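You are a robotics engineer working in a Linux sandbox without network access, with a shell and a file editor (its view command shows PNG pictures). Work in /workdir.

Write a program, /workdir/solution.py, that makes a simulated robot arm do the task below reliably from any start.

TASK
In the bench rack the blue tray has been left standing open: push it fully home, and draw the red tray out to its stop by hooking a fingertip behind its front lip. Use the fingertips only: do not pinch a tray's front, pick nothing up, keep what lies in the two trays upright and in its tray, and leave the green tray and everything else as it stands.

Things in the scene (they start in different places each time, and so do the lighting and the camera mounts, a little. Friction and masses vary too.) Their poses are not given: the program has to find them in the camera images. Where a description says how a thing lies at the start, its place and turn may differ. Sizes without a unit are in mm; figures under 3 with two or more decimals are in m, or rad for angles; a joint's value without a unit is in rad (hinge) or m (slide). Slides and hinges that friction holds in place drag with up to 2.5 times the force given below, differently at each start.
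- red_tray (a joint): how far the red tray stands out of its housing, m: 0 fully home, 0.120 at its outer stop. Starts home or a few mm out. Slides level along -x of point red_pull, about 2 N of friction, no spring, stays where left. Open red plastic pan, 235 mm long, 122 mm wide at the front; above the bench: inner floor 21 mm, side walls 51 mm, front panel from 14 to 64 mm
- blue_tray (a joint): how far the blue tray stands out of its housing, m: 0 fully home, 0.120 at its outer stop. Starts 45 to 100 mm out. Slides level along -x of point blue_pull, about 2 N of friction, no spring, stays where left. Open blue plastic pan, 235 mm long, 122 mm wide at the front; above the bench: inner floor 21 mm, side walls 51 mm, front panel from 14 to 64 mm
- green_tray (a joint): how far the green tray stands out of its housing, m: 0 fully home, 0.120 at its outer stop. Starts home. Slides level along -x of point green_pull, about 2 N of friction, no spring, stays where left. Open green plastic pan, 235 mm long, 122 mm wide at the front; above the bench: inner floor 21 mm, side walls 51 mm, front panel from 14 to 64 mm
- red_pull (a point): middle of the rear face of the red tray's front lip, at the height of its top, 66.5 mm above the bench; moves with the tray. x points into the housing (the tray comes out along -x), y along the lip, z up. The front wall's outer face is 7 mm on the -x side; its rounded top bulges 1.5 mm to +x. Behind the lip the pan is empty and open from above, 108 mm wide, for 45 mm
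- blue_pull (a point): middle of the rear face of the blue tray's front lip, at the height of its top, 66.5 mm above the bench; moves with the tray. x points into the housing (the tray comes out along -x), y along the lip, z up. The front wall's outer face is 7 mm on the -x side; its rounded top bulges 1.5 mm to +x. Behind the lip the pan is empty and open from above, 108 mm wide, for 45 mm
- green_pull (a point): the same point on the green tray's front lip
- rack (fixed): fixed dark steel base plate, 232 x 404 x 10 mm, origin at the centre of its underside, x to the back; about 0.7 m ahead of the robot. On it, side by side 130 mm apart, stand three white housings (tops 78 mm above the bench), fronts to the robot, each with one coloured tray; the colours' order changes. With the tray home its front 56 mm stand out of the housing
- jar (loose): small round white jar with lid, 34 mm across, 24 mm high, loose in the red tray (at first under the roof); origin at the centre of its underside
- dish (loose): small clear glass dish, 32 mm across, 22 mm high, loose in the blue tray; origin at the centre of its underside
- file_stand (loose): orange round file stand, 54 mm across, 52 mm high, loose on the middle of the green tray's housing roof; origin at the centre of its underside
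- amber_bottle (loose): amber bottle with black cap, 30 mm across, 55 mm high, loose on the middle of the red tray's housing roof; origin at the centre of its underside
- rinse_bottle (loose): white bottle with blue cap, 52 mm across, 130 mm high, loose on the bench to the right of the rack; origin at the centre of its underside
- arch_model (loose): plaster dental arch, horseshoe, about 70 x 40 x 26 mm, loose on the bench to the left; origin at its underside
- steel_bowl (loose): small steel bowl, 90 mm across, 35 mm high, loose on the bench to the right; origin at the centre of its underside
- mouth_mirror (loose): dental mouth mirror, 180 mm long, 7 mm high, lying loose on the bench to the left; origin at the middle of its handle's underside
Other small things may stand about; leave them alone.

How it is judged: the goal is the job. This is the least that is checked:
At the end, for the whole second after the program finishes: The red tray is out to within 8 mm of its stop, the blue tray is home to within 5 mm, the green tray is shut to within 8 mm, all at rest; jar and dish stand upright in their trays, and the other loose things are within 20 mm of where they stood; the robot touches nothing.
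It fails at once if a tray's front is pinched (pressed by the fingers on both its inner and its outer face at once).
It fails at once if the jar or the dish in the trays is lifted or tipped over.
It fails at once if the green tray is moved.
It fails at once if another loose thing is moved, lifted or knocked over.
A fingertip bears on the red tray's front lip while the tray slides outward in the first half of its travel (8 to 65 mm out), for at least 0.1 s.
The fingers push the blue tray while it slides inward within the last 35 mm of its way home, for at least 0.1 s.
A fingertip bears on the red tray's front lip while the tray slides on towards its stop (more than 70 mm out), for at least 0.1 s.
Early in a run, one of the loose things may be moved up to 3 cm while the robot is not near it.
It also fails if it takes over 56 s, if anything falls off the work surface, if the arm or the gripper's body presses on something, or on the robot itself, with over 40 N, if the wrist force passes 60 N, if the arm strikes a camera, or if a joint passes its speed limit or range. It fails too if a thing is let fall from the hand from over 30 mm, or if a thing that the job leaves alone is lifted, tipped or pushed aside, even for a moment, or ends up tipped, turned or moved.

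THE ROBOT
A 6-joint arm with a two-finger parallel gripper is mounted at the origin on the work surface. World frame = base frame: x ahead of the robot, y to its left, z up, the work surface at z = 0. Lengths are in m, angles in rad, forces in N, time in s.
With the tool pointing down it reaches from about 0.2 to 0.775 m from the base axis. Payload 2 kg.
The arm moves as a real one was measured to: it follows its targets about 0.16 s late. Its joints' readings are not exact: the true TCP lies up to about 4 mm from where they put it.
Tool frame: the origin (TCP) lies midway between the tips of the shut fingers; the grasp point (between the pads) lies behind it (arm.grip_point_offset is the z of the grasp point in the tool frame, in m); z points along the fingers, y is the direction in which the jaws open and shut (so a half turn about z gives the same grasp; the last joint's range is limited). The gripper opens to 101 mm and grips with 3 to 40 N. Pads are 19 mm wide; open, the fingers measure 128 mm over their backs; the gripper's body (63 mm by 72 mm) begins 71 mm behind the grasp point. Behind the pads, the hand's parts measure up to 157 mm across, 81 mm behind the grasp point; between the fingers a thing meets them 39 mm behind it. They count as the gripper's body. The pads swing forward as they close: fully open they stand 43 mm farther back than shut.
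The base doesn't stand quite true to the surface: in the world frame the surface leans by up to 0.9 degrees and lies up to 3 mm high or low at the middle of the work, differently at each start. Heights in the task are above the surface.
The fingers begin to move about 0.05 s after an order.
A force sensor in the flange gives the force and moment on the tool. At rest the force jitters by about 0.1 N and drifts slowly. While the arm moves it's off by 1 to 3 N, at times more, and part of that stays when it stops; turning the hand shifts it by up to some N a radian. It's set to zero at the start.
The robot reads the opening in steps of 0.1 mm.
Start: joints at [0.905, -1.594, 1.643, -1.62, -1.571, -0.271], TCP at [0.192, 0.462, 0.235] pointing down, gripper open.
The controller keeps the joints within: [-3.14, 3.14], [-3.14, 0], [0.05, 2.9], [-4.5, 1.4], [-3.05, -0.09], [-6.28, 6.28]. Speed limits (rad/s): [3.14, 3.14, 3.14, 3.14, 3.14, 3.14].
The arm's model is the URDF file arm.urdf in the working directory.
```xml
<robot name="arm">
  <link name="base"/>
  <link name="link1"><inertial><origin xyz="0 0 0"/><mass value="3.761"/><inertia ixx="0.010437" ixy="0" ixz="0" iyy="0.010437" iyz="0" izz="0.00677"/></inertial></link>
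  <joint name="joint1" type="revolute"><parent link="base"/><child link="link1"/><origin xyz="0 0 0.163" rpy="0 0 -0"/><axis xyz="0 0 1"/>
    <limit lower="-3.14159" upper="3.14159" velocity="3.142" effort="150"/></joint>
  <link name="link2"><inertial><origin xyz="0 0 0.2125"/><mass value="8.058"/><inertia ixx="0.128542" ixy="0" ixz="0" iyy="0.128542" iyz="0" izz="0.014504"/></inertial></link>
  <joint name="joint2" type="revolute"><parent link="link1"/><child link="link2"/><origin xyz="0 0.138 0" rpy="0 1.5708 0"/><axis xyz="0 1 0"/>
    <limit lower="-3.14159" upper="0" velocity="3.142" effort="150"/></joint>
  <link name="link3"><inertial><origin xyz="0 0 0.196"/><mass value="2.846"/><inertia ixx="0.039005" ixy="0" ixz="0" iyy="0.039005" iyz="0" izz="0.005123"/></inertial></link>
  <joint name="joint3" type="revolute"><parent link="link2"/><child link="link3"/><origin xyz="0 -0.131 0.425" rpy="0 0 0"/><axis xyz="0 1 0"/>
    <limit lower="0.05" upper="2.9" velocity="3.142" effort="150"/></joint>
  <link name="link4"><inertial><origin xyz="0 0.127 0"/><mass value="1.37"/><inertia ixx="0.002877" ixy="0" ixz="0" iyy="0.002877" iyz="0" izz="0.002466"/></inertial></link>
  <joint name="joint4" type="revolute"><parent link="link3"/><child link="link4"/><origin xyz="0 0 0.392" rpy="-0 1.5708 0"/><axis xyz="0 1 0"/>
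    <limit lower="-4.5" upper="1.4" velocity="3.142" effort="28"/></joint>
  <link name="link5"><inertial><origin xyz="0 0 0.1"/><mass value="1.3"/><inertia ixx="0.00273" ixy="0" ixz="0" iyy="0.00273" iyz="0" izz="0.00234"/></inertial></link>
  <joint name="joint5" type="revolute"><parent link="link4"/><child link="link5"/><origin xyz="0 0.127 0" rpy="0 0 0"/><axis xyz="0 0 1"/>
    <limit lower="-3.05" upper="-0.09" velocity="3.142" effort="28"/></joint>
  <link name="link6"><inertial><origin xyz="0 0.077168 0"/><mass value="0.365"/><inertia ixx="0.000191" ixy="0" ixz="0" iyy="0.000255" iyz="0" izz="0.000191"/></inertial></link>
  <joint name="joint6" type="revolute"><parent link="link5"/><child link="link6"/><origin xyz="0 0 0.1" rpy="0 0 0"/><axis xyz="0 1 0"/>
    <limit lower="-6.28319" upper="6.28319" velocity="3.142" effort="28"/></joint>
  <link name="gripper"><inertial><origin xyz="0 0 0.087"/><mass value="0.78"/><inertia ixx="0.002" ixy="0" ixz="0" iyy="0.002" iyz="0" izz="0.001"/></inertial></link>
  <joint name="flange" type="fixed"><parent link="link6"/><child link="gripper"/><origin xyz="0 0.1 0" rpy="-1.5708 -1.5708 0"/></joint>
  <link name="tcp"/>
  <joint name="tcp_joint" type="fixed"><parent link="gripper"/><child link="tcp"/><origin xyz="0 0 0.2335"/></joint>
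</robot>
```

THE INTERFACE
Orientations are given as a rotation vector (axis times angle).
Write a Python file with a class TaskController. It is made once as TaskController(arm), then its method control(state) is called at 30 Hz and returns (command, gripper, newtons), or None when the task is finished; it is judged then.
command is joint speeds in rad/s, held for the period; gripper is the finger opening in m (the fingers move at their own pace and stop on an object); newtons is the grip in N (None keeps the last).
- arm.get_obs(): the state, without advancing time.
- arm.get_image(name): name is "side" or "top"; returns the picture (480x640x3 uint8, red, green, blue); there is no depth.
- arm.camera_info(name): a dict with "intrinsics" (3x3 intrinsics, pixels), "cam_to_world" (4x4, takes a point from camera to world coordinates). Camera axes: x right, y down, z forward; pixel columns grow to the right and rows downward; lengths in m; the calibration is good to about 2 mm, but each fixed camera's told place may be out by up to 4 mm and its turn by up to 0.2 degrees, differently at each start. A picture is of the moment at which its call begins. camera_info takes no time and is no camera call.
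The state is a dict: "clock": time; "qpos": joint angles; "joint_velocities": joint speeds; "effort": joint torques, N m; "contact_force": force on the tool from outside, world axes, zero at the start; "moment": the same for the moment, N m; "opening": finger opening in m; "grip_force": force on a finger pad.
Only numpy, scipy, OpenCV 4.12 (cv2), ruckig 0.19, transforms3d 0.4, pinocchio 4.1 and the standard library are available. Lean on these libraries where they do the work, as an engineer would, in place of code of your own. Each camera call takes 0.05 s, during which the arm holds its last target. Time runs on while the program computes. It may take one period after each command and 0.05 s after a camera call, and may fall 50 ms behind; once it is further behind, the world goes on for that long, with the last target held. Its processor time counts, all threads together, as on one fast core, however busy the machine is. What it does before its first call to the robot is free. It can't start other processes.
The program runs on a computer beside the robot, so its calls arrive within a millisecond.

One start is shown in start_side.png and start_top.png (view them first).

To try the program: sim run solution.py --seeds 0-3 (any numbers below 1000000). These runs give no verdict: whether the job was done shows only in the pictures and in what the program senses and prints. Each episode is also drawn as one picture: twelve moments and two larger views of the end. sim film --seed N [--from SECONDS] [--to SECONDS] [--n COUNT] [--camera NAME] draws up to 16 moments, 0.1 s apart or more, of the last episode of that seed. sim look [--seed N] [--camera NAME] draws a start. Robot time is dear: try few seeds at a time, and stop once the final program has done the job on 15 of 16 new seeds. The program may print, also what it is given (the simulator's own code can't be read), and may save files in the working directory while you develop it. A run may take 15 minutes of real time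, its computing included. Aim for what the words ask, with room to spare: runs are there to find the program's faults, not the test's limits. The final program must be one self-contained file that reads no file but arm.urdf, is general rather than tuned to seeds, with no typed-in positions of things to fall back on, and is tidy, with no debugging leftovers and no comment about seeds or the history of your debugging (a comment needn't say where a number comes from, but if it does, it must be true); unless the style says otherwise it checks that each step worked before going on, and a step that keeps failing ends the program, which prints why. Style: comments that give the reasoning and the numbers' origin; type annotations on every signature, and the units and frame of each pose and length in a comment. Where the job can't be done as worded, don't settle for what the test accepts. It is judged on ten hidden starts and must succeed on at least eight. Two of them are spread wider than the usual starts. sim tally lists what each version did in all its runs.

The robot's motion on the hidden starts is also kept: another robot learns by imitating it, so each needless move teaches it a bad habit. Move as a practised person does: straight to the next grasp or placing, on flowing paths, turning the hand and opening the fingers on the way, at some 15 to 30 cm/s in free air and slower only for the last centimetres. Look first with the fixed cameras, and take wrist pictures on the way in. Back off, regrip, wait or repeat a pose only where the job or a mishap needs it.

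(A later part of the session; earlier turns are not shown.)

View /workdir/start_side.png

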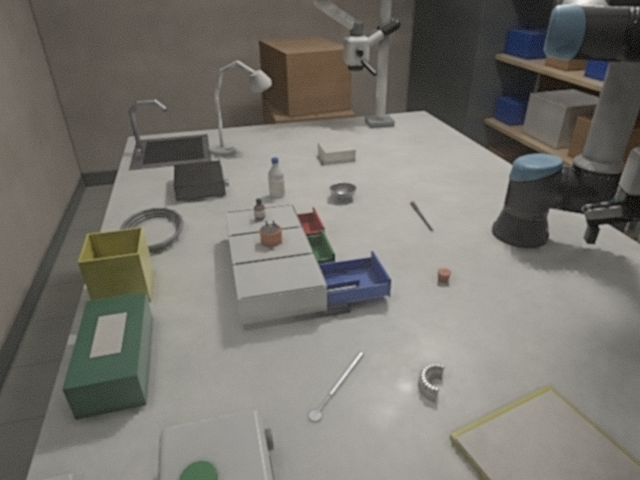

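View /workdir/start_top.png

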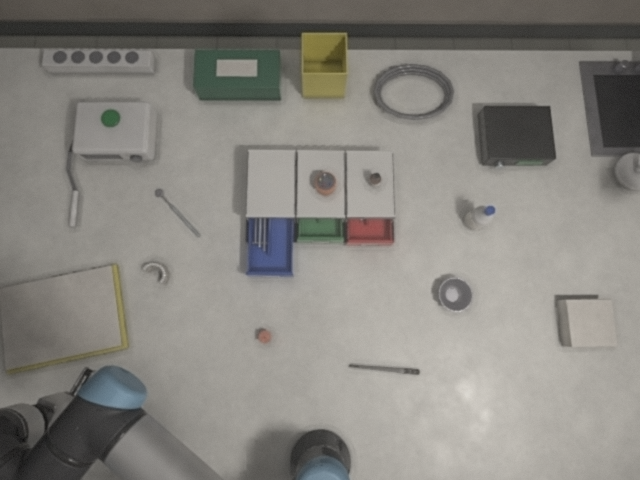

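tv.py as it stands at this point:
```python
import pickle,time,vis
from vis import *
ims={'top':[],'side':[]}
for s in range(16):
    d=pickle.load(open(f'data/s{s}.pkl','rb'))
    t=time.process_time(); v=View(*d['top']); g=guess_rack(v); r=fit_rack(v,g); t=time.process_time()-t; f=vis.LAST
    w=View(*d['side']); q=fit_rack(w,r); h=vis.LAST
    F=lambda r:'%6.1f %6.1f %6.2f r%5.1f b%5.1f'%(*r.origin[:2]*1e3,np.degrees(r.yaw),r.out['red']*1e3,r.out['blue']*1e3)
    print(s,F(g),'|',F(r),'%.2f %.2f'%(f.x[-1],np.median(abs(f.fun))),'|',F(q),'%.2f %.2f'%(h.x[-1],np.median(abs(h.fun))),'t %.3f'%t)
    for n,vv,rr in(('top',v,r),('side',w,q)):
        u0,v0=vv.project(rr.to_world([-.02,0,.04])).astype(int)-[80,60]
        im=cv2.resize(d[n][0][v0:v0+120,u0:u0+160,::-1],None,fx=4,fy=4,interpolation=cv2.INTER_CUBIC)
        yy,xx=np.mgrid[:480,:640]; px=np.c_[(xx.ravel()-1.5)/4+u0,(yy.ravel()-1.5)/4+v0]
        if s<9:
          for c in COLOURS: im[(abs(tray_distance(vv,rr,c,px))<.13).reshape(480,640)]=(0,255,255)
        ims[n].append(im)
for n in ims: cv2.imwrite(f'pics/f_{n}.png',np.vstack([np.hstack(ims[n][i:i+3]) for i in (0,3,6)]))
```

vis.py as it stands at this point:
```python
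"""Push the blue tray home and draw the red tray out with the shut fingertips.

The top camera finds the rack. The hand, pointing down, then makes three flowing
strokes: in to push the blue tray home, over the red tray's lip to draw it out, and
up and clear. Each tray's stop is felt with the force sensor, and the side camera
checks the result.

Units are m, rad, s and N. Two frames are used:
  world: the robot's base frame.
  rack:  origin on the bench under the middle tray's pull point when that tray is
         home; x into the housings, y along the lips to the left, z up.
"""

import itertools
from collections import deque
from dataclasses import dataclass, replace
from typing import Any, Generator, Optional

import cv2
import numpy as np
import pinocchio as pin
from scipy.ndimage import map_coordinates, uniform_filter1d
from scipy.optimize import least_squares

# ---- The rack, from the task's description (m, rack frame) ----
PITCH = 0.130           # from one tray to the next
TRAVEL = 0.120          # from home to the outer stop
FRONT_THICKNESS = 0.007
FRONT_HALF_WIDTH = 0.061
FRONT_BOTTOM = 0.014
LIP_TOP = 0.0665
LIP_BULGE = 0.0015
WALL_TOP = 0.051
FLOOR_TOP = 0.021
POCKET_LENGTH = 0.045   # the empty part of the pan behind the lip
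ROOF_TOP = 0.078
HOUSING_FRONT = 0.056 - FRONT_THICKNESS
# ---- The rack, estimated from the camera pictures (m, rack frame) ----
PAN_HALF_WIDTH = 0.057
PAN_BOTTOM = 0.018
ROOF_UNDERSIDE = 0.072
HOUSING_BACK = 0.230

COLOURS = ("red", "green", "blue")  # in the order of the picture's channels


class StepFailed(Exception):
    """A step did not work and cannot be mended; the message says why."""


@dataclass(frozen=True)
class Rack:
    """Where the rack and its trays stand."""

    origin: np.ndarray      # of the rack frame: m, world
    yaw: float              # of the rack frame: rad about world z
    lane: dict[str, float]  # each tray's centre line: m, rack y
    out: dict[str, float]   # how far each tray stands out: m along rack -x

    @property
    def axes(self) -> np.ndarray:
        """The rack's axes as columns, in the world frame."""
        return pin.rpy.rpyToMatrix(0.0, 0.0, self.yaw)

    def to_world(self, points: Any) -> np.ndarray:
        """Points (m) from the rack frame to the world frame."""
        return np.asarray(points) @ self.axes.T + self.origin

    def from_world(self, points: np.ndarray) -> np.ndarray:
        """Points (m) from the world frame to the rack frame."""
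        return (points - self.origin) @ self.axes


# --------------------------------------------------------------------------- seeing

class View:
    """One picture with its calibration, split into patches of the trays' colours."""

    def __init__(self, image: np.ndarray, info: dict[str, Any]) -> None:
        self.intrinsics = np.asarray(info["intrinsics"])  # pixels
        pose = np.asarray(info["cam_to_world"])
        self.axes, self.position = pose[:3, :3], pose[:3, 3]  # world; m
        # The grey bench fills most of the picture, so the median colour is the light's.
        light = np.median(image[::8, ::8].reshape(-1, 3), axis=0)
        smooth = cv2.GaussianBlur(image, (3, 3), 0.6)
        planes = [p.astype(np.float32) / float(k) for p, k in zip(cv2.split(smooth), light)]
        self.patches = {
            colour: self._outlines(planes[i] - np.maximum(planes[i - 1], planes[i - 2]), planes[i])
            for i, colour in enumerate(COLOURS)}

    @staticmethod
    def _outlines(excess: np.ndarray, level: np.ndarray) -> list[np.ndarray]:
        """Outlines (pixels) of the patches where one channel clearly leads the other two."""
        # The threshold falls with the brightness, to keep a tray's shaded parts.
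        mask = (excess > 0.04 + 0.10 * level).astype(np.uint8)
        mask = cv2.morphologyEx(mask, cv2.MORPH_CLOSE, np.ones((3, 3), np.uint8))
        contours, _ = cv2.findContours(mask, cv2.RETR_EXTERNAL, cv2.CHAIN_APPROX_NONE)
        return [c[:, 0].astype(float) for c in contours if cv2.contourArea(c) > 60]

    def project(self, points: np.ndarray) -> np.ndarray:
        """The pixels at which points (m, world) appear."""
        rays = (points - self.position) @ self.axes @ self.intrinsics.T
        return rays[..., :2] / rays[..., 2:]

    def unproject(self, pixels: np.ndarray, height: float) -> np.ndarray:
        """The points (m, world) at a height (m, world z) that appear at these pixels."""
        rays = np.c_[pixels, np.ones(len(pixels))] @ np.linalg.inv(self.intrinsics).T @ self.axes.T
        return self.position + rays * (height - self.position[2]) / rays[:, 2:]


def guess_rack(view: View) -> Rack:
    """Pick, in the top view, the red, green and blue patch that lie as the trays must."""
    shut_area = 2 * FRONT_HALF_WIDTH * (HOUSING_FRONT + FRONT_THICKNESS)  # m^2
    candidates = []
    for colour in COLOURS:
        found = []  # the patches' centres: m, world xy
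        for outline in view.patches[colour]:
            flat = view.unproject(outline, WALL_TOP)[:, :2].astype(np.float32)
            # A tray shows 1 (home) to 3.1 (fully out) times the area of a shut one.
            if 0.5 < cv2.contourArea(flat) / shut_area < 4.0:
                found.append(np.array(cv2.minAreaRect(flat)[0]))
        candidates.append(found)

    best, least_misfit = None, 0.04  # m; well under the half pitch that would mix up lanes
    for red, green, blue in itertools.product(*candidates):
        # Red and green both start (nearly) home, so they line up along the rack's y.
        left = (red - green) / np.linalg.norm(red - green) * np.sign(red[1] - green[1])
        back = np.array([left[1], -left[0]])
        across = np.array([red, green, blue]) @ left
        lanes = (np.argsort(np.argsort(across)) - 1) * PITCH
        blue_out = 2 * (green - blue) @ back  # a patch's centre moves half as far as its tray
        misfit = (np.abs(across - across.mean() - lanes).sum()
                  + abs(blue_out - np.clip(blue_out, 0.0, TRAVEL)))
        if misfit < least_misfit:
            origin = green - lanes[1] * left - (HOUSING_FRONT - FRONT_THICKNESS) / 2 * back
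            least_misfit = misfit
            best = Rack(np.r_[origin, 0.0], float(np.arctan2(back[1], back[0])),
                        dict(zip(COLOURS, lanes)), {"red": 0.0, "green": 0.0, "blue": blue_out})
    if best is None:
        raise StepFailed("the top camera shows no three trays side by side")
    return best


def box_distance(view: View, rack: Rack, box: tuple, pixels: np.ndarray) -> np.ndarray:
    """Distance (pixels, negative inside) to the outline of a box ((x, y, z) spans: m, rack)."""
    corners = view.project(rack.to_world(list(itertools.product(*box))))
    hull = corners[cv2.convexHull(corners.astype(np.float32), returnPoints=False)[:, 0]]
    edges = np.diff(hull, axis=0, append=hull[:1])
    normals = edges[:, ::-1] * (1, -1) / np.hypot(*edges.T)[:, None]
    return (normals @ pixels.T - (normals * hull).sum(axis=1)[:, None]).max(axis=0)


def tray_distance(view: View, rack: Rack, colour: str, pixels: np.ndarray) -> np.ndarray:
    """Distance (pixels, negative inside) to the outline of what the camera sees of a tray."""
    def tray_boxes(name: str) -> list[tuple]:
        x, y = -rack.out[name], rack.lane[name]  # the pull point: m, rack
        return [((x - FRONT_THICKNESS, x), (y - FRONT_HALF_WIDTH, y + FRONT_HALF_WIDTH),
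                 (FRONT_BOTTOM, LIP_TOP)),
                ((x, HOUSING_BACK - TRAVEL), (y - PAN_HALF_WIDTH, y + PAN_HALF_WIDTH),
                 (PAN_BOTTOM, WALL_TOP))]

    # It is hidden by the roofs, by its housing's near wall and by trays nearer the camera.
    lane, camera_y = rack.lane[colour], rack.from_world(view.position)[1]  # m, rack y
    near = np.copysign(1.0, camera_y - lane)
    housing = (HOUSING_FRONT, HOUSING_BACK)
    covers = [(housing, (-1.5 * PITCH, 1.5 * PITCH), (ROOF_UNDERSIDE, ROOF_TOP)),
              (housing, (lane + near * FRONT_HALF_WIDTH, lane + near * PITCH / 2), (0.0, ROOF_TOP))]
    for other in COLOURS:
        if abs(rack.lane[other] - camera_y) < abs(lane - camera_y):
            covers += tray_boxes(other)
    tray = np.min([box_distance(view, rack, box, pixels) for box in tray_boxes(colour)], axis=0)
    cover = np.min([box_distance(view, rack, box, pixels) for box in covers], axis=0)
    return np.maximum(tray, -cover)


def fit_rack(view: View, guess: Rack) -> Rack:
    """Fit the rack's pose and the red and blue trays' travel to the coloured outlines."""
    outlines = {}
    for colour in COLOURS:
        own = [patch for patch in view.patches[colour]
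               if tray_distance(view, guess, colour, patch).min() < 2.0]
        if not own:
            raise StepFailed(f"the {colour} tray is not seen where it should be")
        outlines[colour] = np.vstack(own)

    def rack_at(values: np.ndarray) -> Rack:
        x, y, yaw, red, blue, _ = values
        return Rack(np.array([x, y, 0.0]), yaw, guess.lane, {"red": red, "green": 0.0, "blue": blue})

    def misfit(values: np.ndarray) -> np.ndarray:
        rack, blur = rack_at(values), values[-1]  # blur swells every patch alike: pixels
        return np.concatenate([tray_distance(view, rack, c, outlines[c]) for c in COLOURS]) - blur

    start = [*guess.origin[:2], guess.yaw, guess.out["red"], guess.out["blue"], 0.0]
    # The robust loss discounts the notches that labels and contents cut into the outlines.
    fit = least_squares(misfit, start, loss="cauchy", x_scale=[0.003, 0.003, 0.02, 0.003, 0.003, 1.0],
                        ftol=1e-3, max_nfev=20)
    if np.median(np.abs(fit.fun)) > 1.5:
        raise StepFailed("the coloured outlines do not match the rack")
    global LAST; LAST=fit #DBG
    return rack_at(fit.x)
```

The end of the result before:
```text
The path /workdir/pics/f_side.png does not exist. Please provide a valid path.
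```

```bash
cd /workdir; cat > tm.py <<'E'
import pickle
from vis import *
rows=[]
for s in (0,6,7,10,8):
    d=pickle.load(open(f'data/s{s}.pkl','rb')); g=guess_rack(View(*d['top'])); row=[]
    for n in ('top','side'):
        vv=View(*d[n]); u0,v0=vv.project(g.to_world([-.02,0,.04])).astype(int)-[80,50]
        I=d[n][0]
        im=cv2.resize(I[v0:v0+100,u0:u0+160,::-1],None,fx=3,fy=3,interpolation=cv2.INTER_NEAREST)
        for c in COLOURS:
            for p in vv.patches[c]:
                cv2.polylines(im,[((p-[u0,v0])*3+1).astype(np.int32)],True,(0,255,255))
        f=I/np.median(I.reshape(-1,3),axis=0)
        e=np.dstack([(f[...,i]-np.maximum(f[...,i-1],f[...,i-2])) for i in (2,1,0)])
        row+=[im,cv2.resize(np.clip(e*600,0,255).astype(np.uint8)[v0:v0+100,u0:u0+160],None,fx=3,fy=3,interpolation=cv2.INTER_NEAREST)]
    rows.append(np.hstack(row))
cv2.imwrite('pics/mask.png',np.vstack(rows))
E
python3 tm.py
```

View /workdir/pics/mask.png

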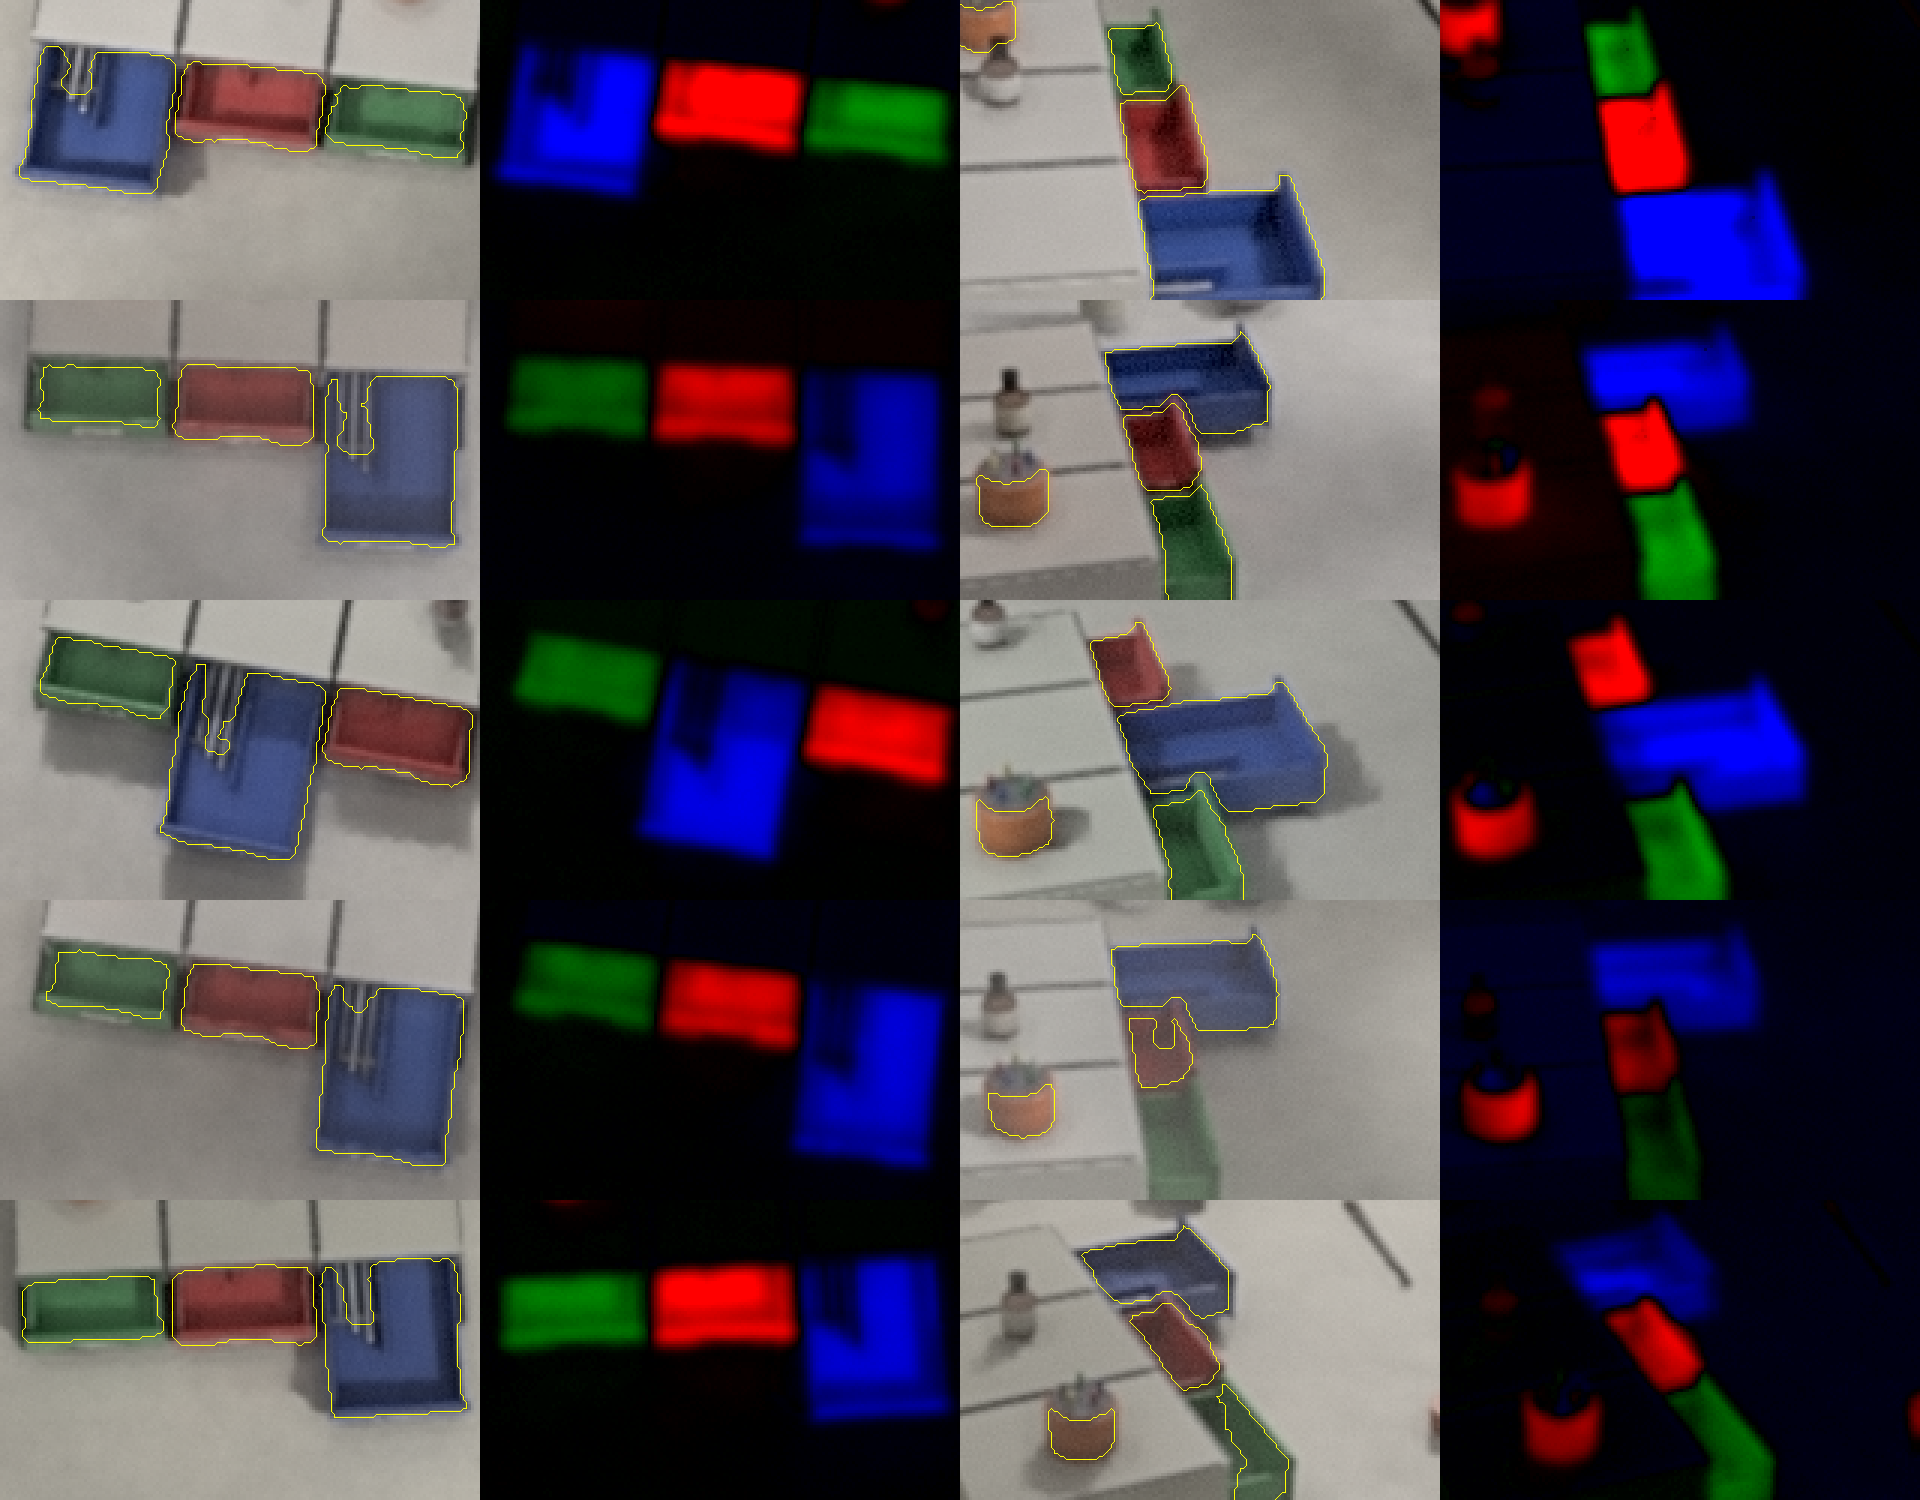

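```bash
cd /workdir; python3 - <<'E'
t=open('vis.py').read()
a=t.index('        self.patches = {'); b=t.index('    def project')
t=t[:a]+'''        self.patches = {colour: self._outlines(planes[i] - np.maximum(planes[i - 1], planes[i - 2]))
                        for i, colour in enumerate(COLOURS)}

    @staticmethod
    def _outlines(excess: np.ndarray) -> list[np.ndarray]:
        """Outlines (pixels) of the patches where one channel leads the other two.

        The lead is a share of the bench's brightness. Haze and shade weaken it, so a
        blurred edge is put where the lead falls to half of the patch's own.
        """
        nearby = cv2.dilate(excess, np.ones((7, 7), np.uint8))
        tinted = (excess > np.maximum(0.045, 0.3 * nearby)).astype(np.uint8)
        _, labels, stats, _ = cv2.connectedComponentsWithStats(tinted, connectivity=4)
        outlines = []
        for label in 1 + np.flatnonzero(stats[1:, cv2.CC_STAT_AREA] > 80):
            u, v, width, height, _ = stats[label]
            window = np.s_[v:v + height, u:u + width]
            patch, lead = labels[window] == label, excess[window]
            patch &= lead > 0.5 * np.minimum(nearby[window], np.median(lead[patch]))
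            contours, _ = cv2.findContours(patch.astype(np.uint8), cv2.RETR_EXTERNAL,
                                           cv2.CHAIN_APPROX_NONE)
            outlines.append(max(contours, key=cv2.contourArea)[:, 0] + np.array([u, v], float))
        return outlines

'''+t[b:]
t=t.replace('''if tray_distance(view, guess, colour, patch).min() < 2.0]''','''if tray_distance(view, guess, colour, patch.mean(axis=0)[None])[0] < 2.0]''')
open('vis.py','w').write(t)
E
python3 tv.py
```

View /workdir/pics/f_top.png

View /workdir/pics/f_side.png

```text
Traceback (most recent call last):
  File "/workdir/tv.py", line 7, in <module>
    w=View(*d['side']); q=fit_rack(w,r); h=vis.LAST
                          ~~~~~~~~^^^^^
  File "/workdir/vis.py", line 194, in fit_rack
    raise StepFailed(f"the {colour} tray is not seen where it should be")
vis.StepFailed: the blue tray is not seen where it should be
```

```text
The path /workdir/pics/f_top.png does not exist. Please provide a valid path.
```

```text
The path /workdir/pics/f_side.png does not exist. Please provide a valid path.
```

```bash
cd /workdir; python3 - <<'E'
import pickle
from vis import *
for s in range(16):
    d=pickle.load(open(f'data/s{s}.pkl','rb'))
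    try: g=guess_rack(View(*d['top']))
    except Exception as e: print(s,e); continue
    o=''
    for n in ('top','side'):
        I=d[n][0]; v=View(*d[n]); f=cv2.blur(I,(5,5))/np.median(I.reshape(-1,3),axis=0)
        for p in [[.08,g.lane['blue'],.078],[-.18,0,0]]+[[.02,g.lane[c]-.02,.05] for c in COLOURS]:
            a,b=v.project(g.to_world(p)).astype(int); x=np.sort(f[b,a]); o+=' %s%.2f/%.2f'%('rgb'[f[b,a].argmax()],x[2]-x[1],x[0])
        o+=' |'
    print(s,o)
E
```

```text
0  b0.02/1.33 g0.01/1.02 r0.54/0.49 g0.21/0.46 b0.42/0.46 | b0.05/1.39 b0.00/1.10 r0.60/0.23 g0.22/0.30 b0.50/0.29 |
1  b0.01/1.14 b0.01/1.17 r0.38/0.32 g0.17/0.36 b0.35/0.42 | b0.02/1.27 b0.02/1.30 r0.34/0.06 g0.14/0.09 b0.40/0.24 |
2  g0.00/1.11 b0.00/1.16 r0.45/0.43 g0.22/0.48 b0.32/0.38 | b0.03/1.16 b0.04/1.21 r0.50/0.31 g0.25/0.36 b0.36/0.44 |
3  b0.02/1.30 g0.01/1.11 r0.41/0.36 g0.19/0.43 b0.26/0.33 | b0.05/1.32 b0.03/1.18 r0.56/0.27 g0.27/0.31 b0.43/0.21 |
4  g0.02/1.12 r0.00/0.92 r0.38/0.35 g0.17/0.36 b0.33/0.48 | g0.02/1.39 b0.01/1.22 r0.25/0.31 g0.11/0.38 b0.26/0.40 |
5  b0.00/1.27 g0.00/1.21 r0.54/0.48 g0.25/0.51 b0.41/0.48 | b0.03/1.36 b0.02/1.30 r0.56/0.25 g0.25/0.31 b0.49/0.29 |
6  r0.02/1.08 b0.00/0.93 r0.29/0.41 g0.14/0.45 b0.28/0.51 | r0.02/1.37 b0.02/1.23 r0.42/0.08 g0.19/0.10 b0.40/0.13 |
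7  g0.02/1.18 b0.00/1.05 r0.40/0.33 g0.16/0.38 b0.26/0.32 | b0.01/1.24 b0.02/1.14 r0.33/0.31 g0.13/0.23 b0.26/0.27 |
8  g0.01/1.12 g0.00/1.17 r0.40/0.36 g0.19/0.39 b0.35/0.44 | b0.01/1.44 b0.03/1.59 r0.16/0.51 g0.06/0.51 b0.20/0.49 |
9  b0.04/1.20 g0.00/0.89 r0.48/0.48 g0.25/0.56 b0.38/0.45 | b0.04/1.20 g0.01/0.97 r0.34/0.44 g0.15/0.54 b0.34/0.42 |
10  b0.02/1.21 g0.00/1.08 r0.34/0.40 g0.14/0.47 b0.36/0.46 | b0.06/1.30 b0.03/1.18 r0.15/0.58 g0.03/0.62 b0.30/0.54 |
11  b0.04/1.22 b0.01/1.24 r0.35/0.35 g0.17/0.38 b0.44/0.47 | b0.05/1.31 b0.02/1.37 r0.14/0.50 g0.06/0.49 b0.29/0.47 |
12  r0.02/1.28 b0.00/1.11 r0.45/0.45 g0.23/0.55 b0.36/0.52 | b0.01/1.45 b0.00/1.21 r0.33/0.10 g0.19/0.16 b0.31/0.11 |
13  r0.01/1.13 b0.01/1.16 r0.47/0.63 g0.19/0.56 b0.32/0.50 | b0.02/1.25 b0.02/1.27 r0.65/0.32 g0.27/0.32 b0.46/0.24 |
14  g0.03/1.21 b0.00/1.10 r0.40/0.36 g0.18/0.36 b0.28/0.43 | g0.00/1.34 b0.03/1.27 r0.45/0.10 g0.21/0.22 b0.37/0.08 |
15  g0.00/1.14 r0.00/1.10 r0.31/0.48 g0.13/0.49 b0.27/0.47 | b0.04/1.29 b0.04/1.22 r0.38/0.07 g0.17/0.14 b0.34/0.12 |
```

```bash
cd /workdir; python3 - <<'E'
t=open('vis.py').read()
a=t.index('        self.patches = {'); b=t.index('        _, labels')
t=t[:a]+'''        brightest, darkest = np.maximum.reduce(planes), np.minimum.reduce(planes)
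        # White things take a faint tint from the light, in proportion to their brightness.
        least_lead = np.maximum(0.04, 0.10 * darkest - 0.02)
        self.patches = {}  # per colour, a list of outlines: pixels
        for i, colour in enumerate(COLOURS):
            lead = (planes[i] - (planes[i - 1] + planes[i - 2]) / 2) * (planes[i] == brightest)
            self.patches[colour] = self._outlines(lead, least_lead)

    @staticmethod
    def _outlines(lead: np.ndarray, least_lead: np.ndarray) -> list[np.ndarray]:
        """Outlines (pixels) of the patches where one channel leads the other two.

        The lead is a share of the bench's brightness. Haze and shade weaken it, so a
        blurred edge is put where the lead falls to half of the patch's own.
        """
        nearby = cv2.dilate(lead, np.ones((9, 9), np.uint8))
        tinted = (lead > np.maximum(least_lead, 0.3 * nearby)).astype(np.uint8)
'''+t[b:]
t=t.replace('''patch, lead = labels[window] == label, excess[window]
            patch &= lead > 0.5 * np.minimum(nearby[window], np.median(lead[patch]))''','''patch = labels[window] == label
            patch &= lead[window] > 0.5 * np.minimum(nearby[window], np.median(lead[window][patch]))''')
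open('vis.py','w').write(t)
E
python3 tv.py
```

View /workdir/pics/f_top.png

View /workdir/pics/f_side.png

```text
0  550.8   91.1  -7.72 r  0.0 b 51.1 |  552.6   93.5  -7.83 r  0.5 b 66.9 -0.73 0.76 |  546.0   86.3  -8.28 r  3.7 b 61.7 -0.82 0.41 t 0.097
1  556.5  -64.1   8.29 r  0.0 b 59.2 |  556.3  -64.3   7.95 r -2.2 b 56.8 -0.67 0.51 |  561.3  -70.0   7.92 r  0.4 b 60.4 -0.85 0.42 t 0.112
2  525.1  -89.1  -7.93 r  0.0 b 58.4 |  522.7  -90.6  -7.01 r -5.4 b 57.5 -0.09 0.39 |  531.3  -81.2  -6.81 r  5.0 b 67.4 -1.19 0.29 t 0.129
3  510.2   70.0   0.62 r  0.0 b 79.2 |  507.0   69.7   1.49 r -4.3 b 76.1 -0.23 0.72 |  509.4   73.0   0.92 r  2.7 b 81.2 -1.07 0.41 t 0.171
4  596.5  127.1  -5.44 r  0.0 b 63.1 |  596.5  128.9  -7.31 r  4.5 b 53.0 -0.74 0.54 |  598.8  127.2  -7.23 r  6.0 b 56.0 -0.59 0.54 t 0.145
5  563.2  106.1  -2.55 r  0.0 b 69.6 |  563.5  109.4  -2.82 r -2.4 b 74.7 -0.61 0.58 |  565.9  106.0  -3.39 r  3.8 b 81.8 -0.98 0.32 t 0.145
6  600.9  -37.1  -2.39 r  0.0 b 87.0 |  601.8  -39.2  -2.10 r -1.3 b 90.3 -0.34 0.51 |  600.7  -40.9  -2.35 r  2.4 b 91.4 -0.89 0.59 t 0.112
7  532.3   50.0  -5.35 r  0.0 b 96.6 |  530.0   49.0  -4.92 r -4.6 b 92.5 -0.11 0.73 |  532.4   45.9  -4.97 r  2.0 b 97.7 -0.71 0.43 t 0.160
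8  497.4   26.1   3.77 r  0.0 b 66.1 |  499.1   26.0   4.36 r  1.0 b 83.6 -0.34 0.59 |  497.6   17.6   5.10 r  7.4 b 81.6 -1.08 0.61 t 0.175
9  517.9 -113.9   5.31 r  0.0 b 57.7 |  517.6 -115.7   5.48 r -1.4 b 57.8 -0.49 0.58 |  520.3 -106.2   4.98 r  4.8 b 61.1 -0.61 0.42 t 0.099
10  597.2  -24.1  -6.39 r  0.0 b 89.0 |  597.5  -26.0  -6.27 r -3.4 b 91.4 -0.42 0.54 |  600.2  -23.7  -4.86 r  5.3 b104.2 -1.17 0.63 t 0.110
11  545.4  -82.7  -9.51 r  0.0 b 79.6 |  545.3  -83.4  -8.01 r  3.2 b 73.1 -0.48 0.68 |  553.9  -83.3  -8.01 r  5.8 b 75.8 -0.55 0.59 t 0.035
12  530.8    0.0  -3.44 r  0.0 b 68.9 |  525.9    0.8  -5.46 r -2.1 b 61.7 -0.29 0.76 |  529.9   -8.8  -5.49 r  6.4 b 58.5 -0.96 0.47 t 0.056
13  558.1  129.0  -3.52 r  0.0 b 71.0 |  554.6  130.3  -4.24 r -2.8 b 64.7 0.02 0.64 |  553.7  123.3  -3.88 r  6.0 b 73.0 -0.93 0.32 t 0.036
14  552.8   81.4   4.18 r  0.0 b 42.1 |  552.8   79.5   6.32 r -2.7 b 52.0 0.15 0.53 |  560.9   73.3   5.65 r  7.6 b 59.2 -1.18 0.50 t 0.042
15  583.3  115.2  -6.91 r  0.0 b 85.3 |  582.2  117.6  -8.00 r -5.1 b 89.2 -0.13 0.54 |  581.8  116.1  -8.11 r  0.5 b 94.9 -0.53 0.50 t 0.036
```

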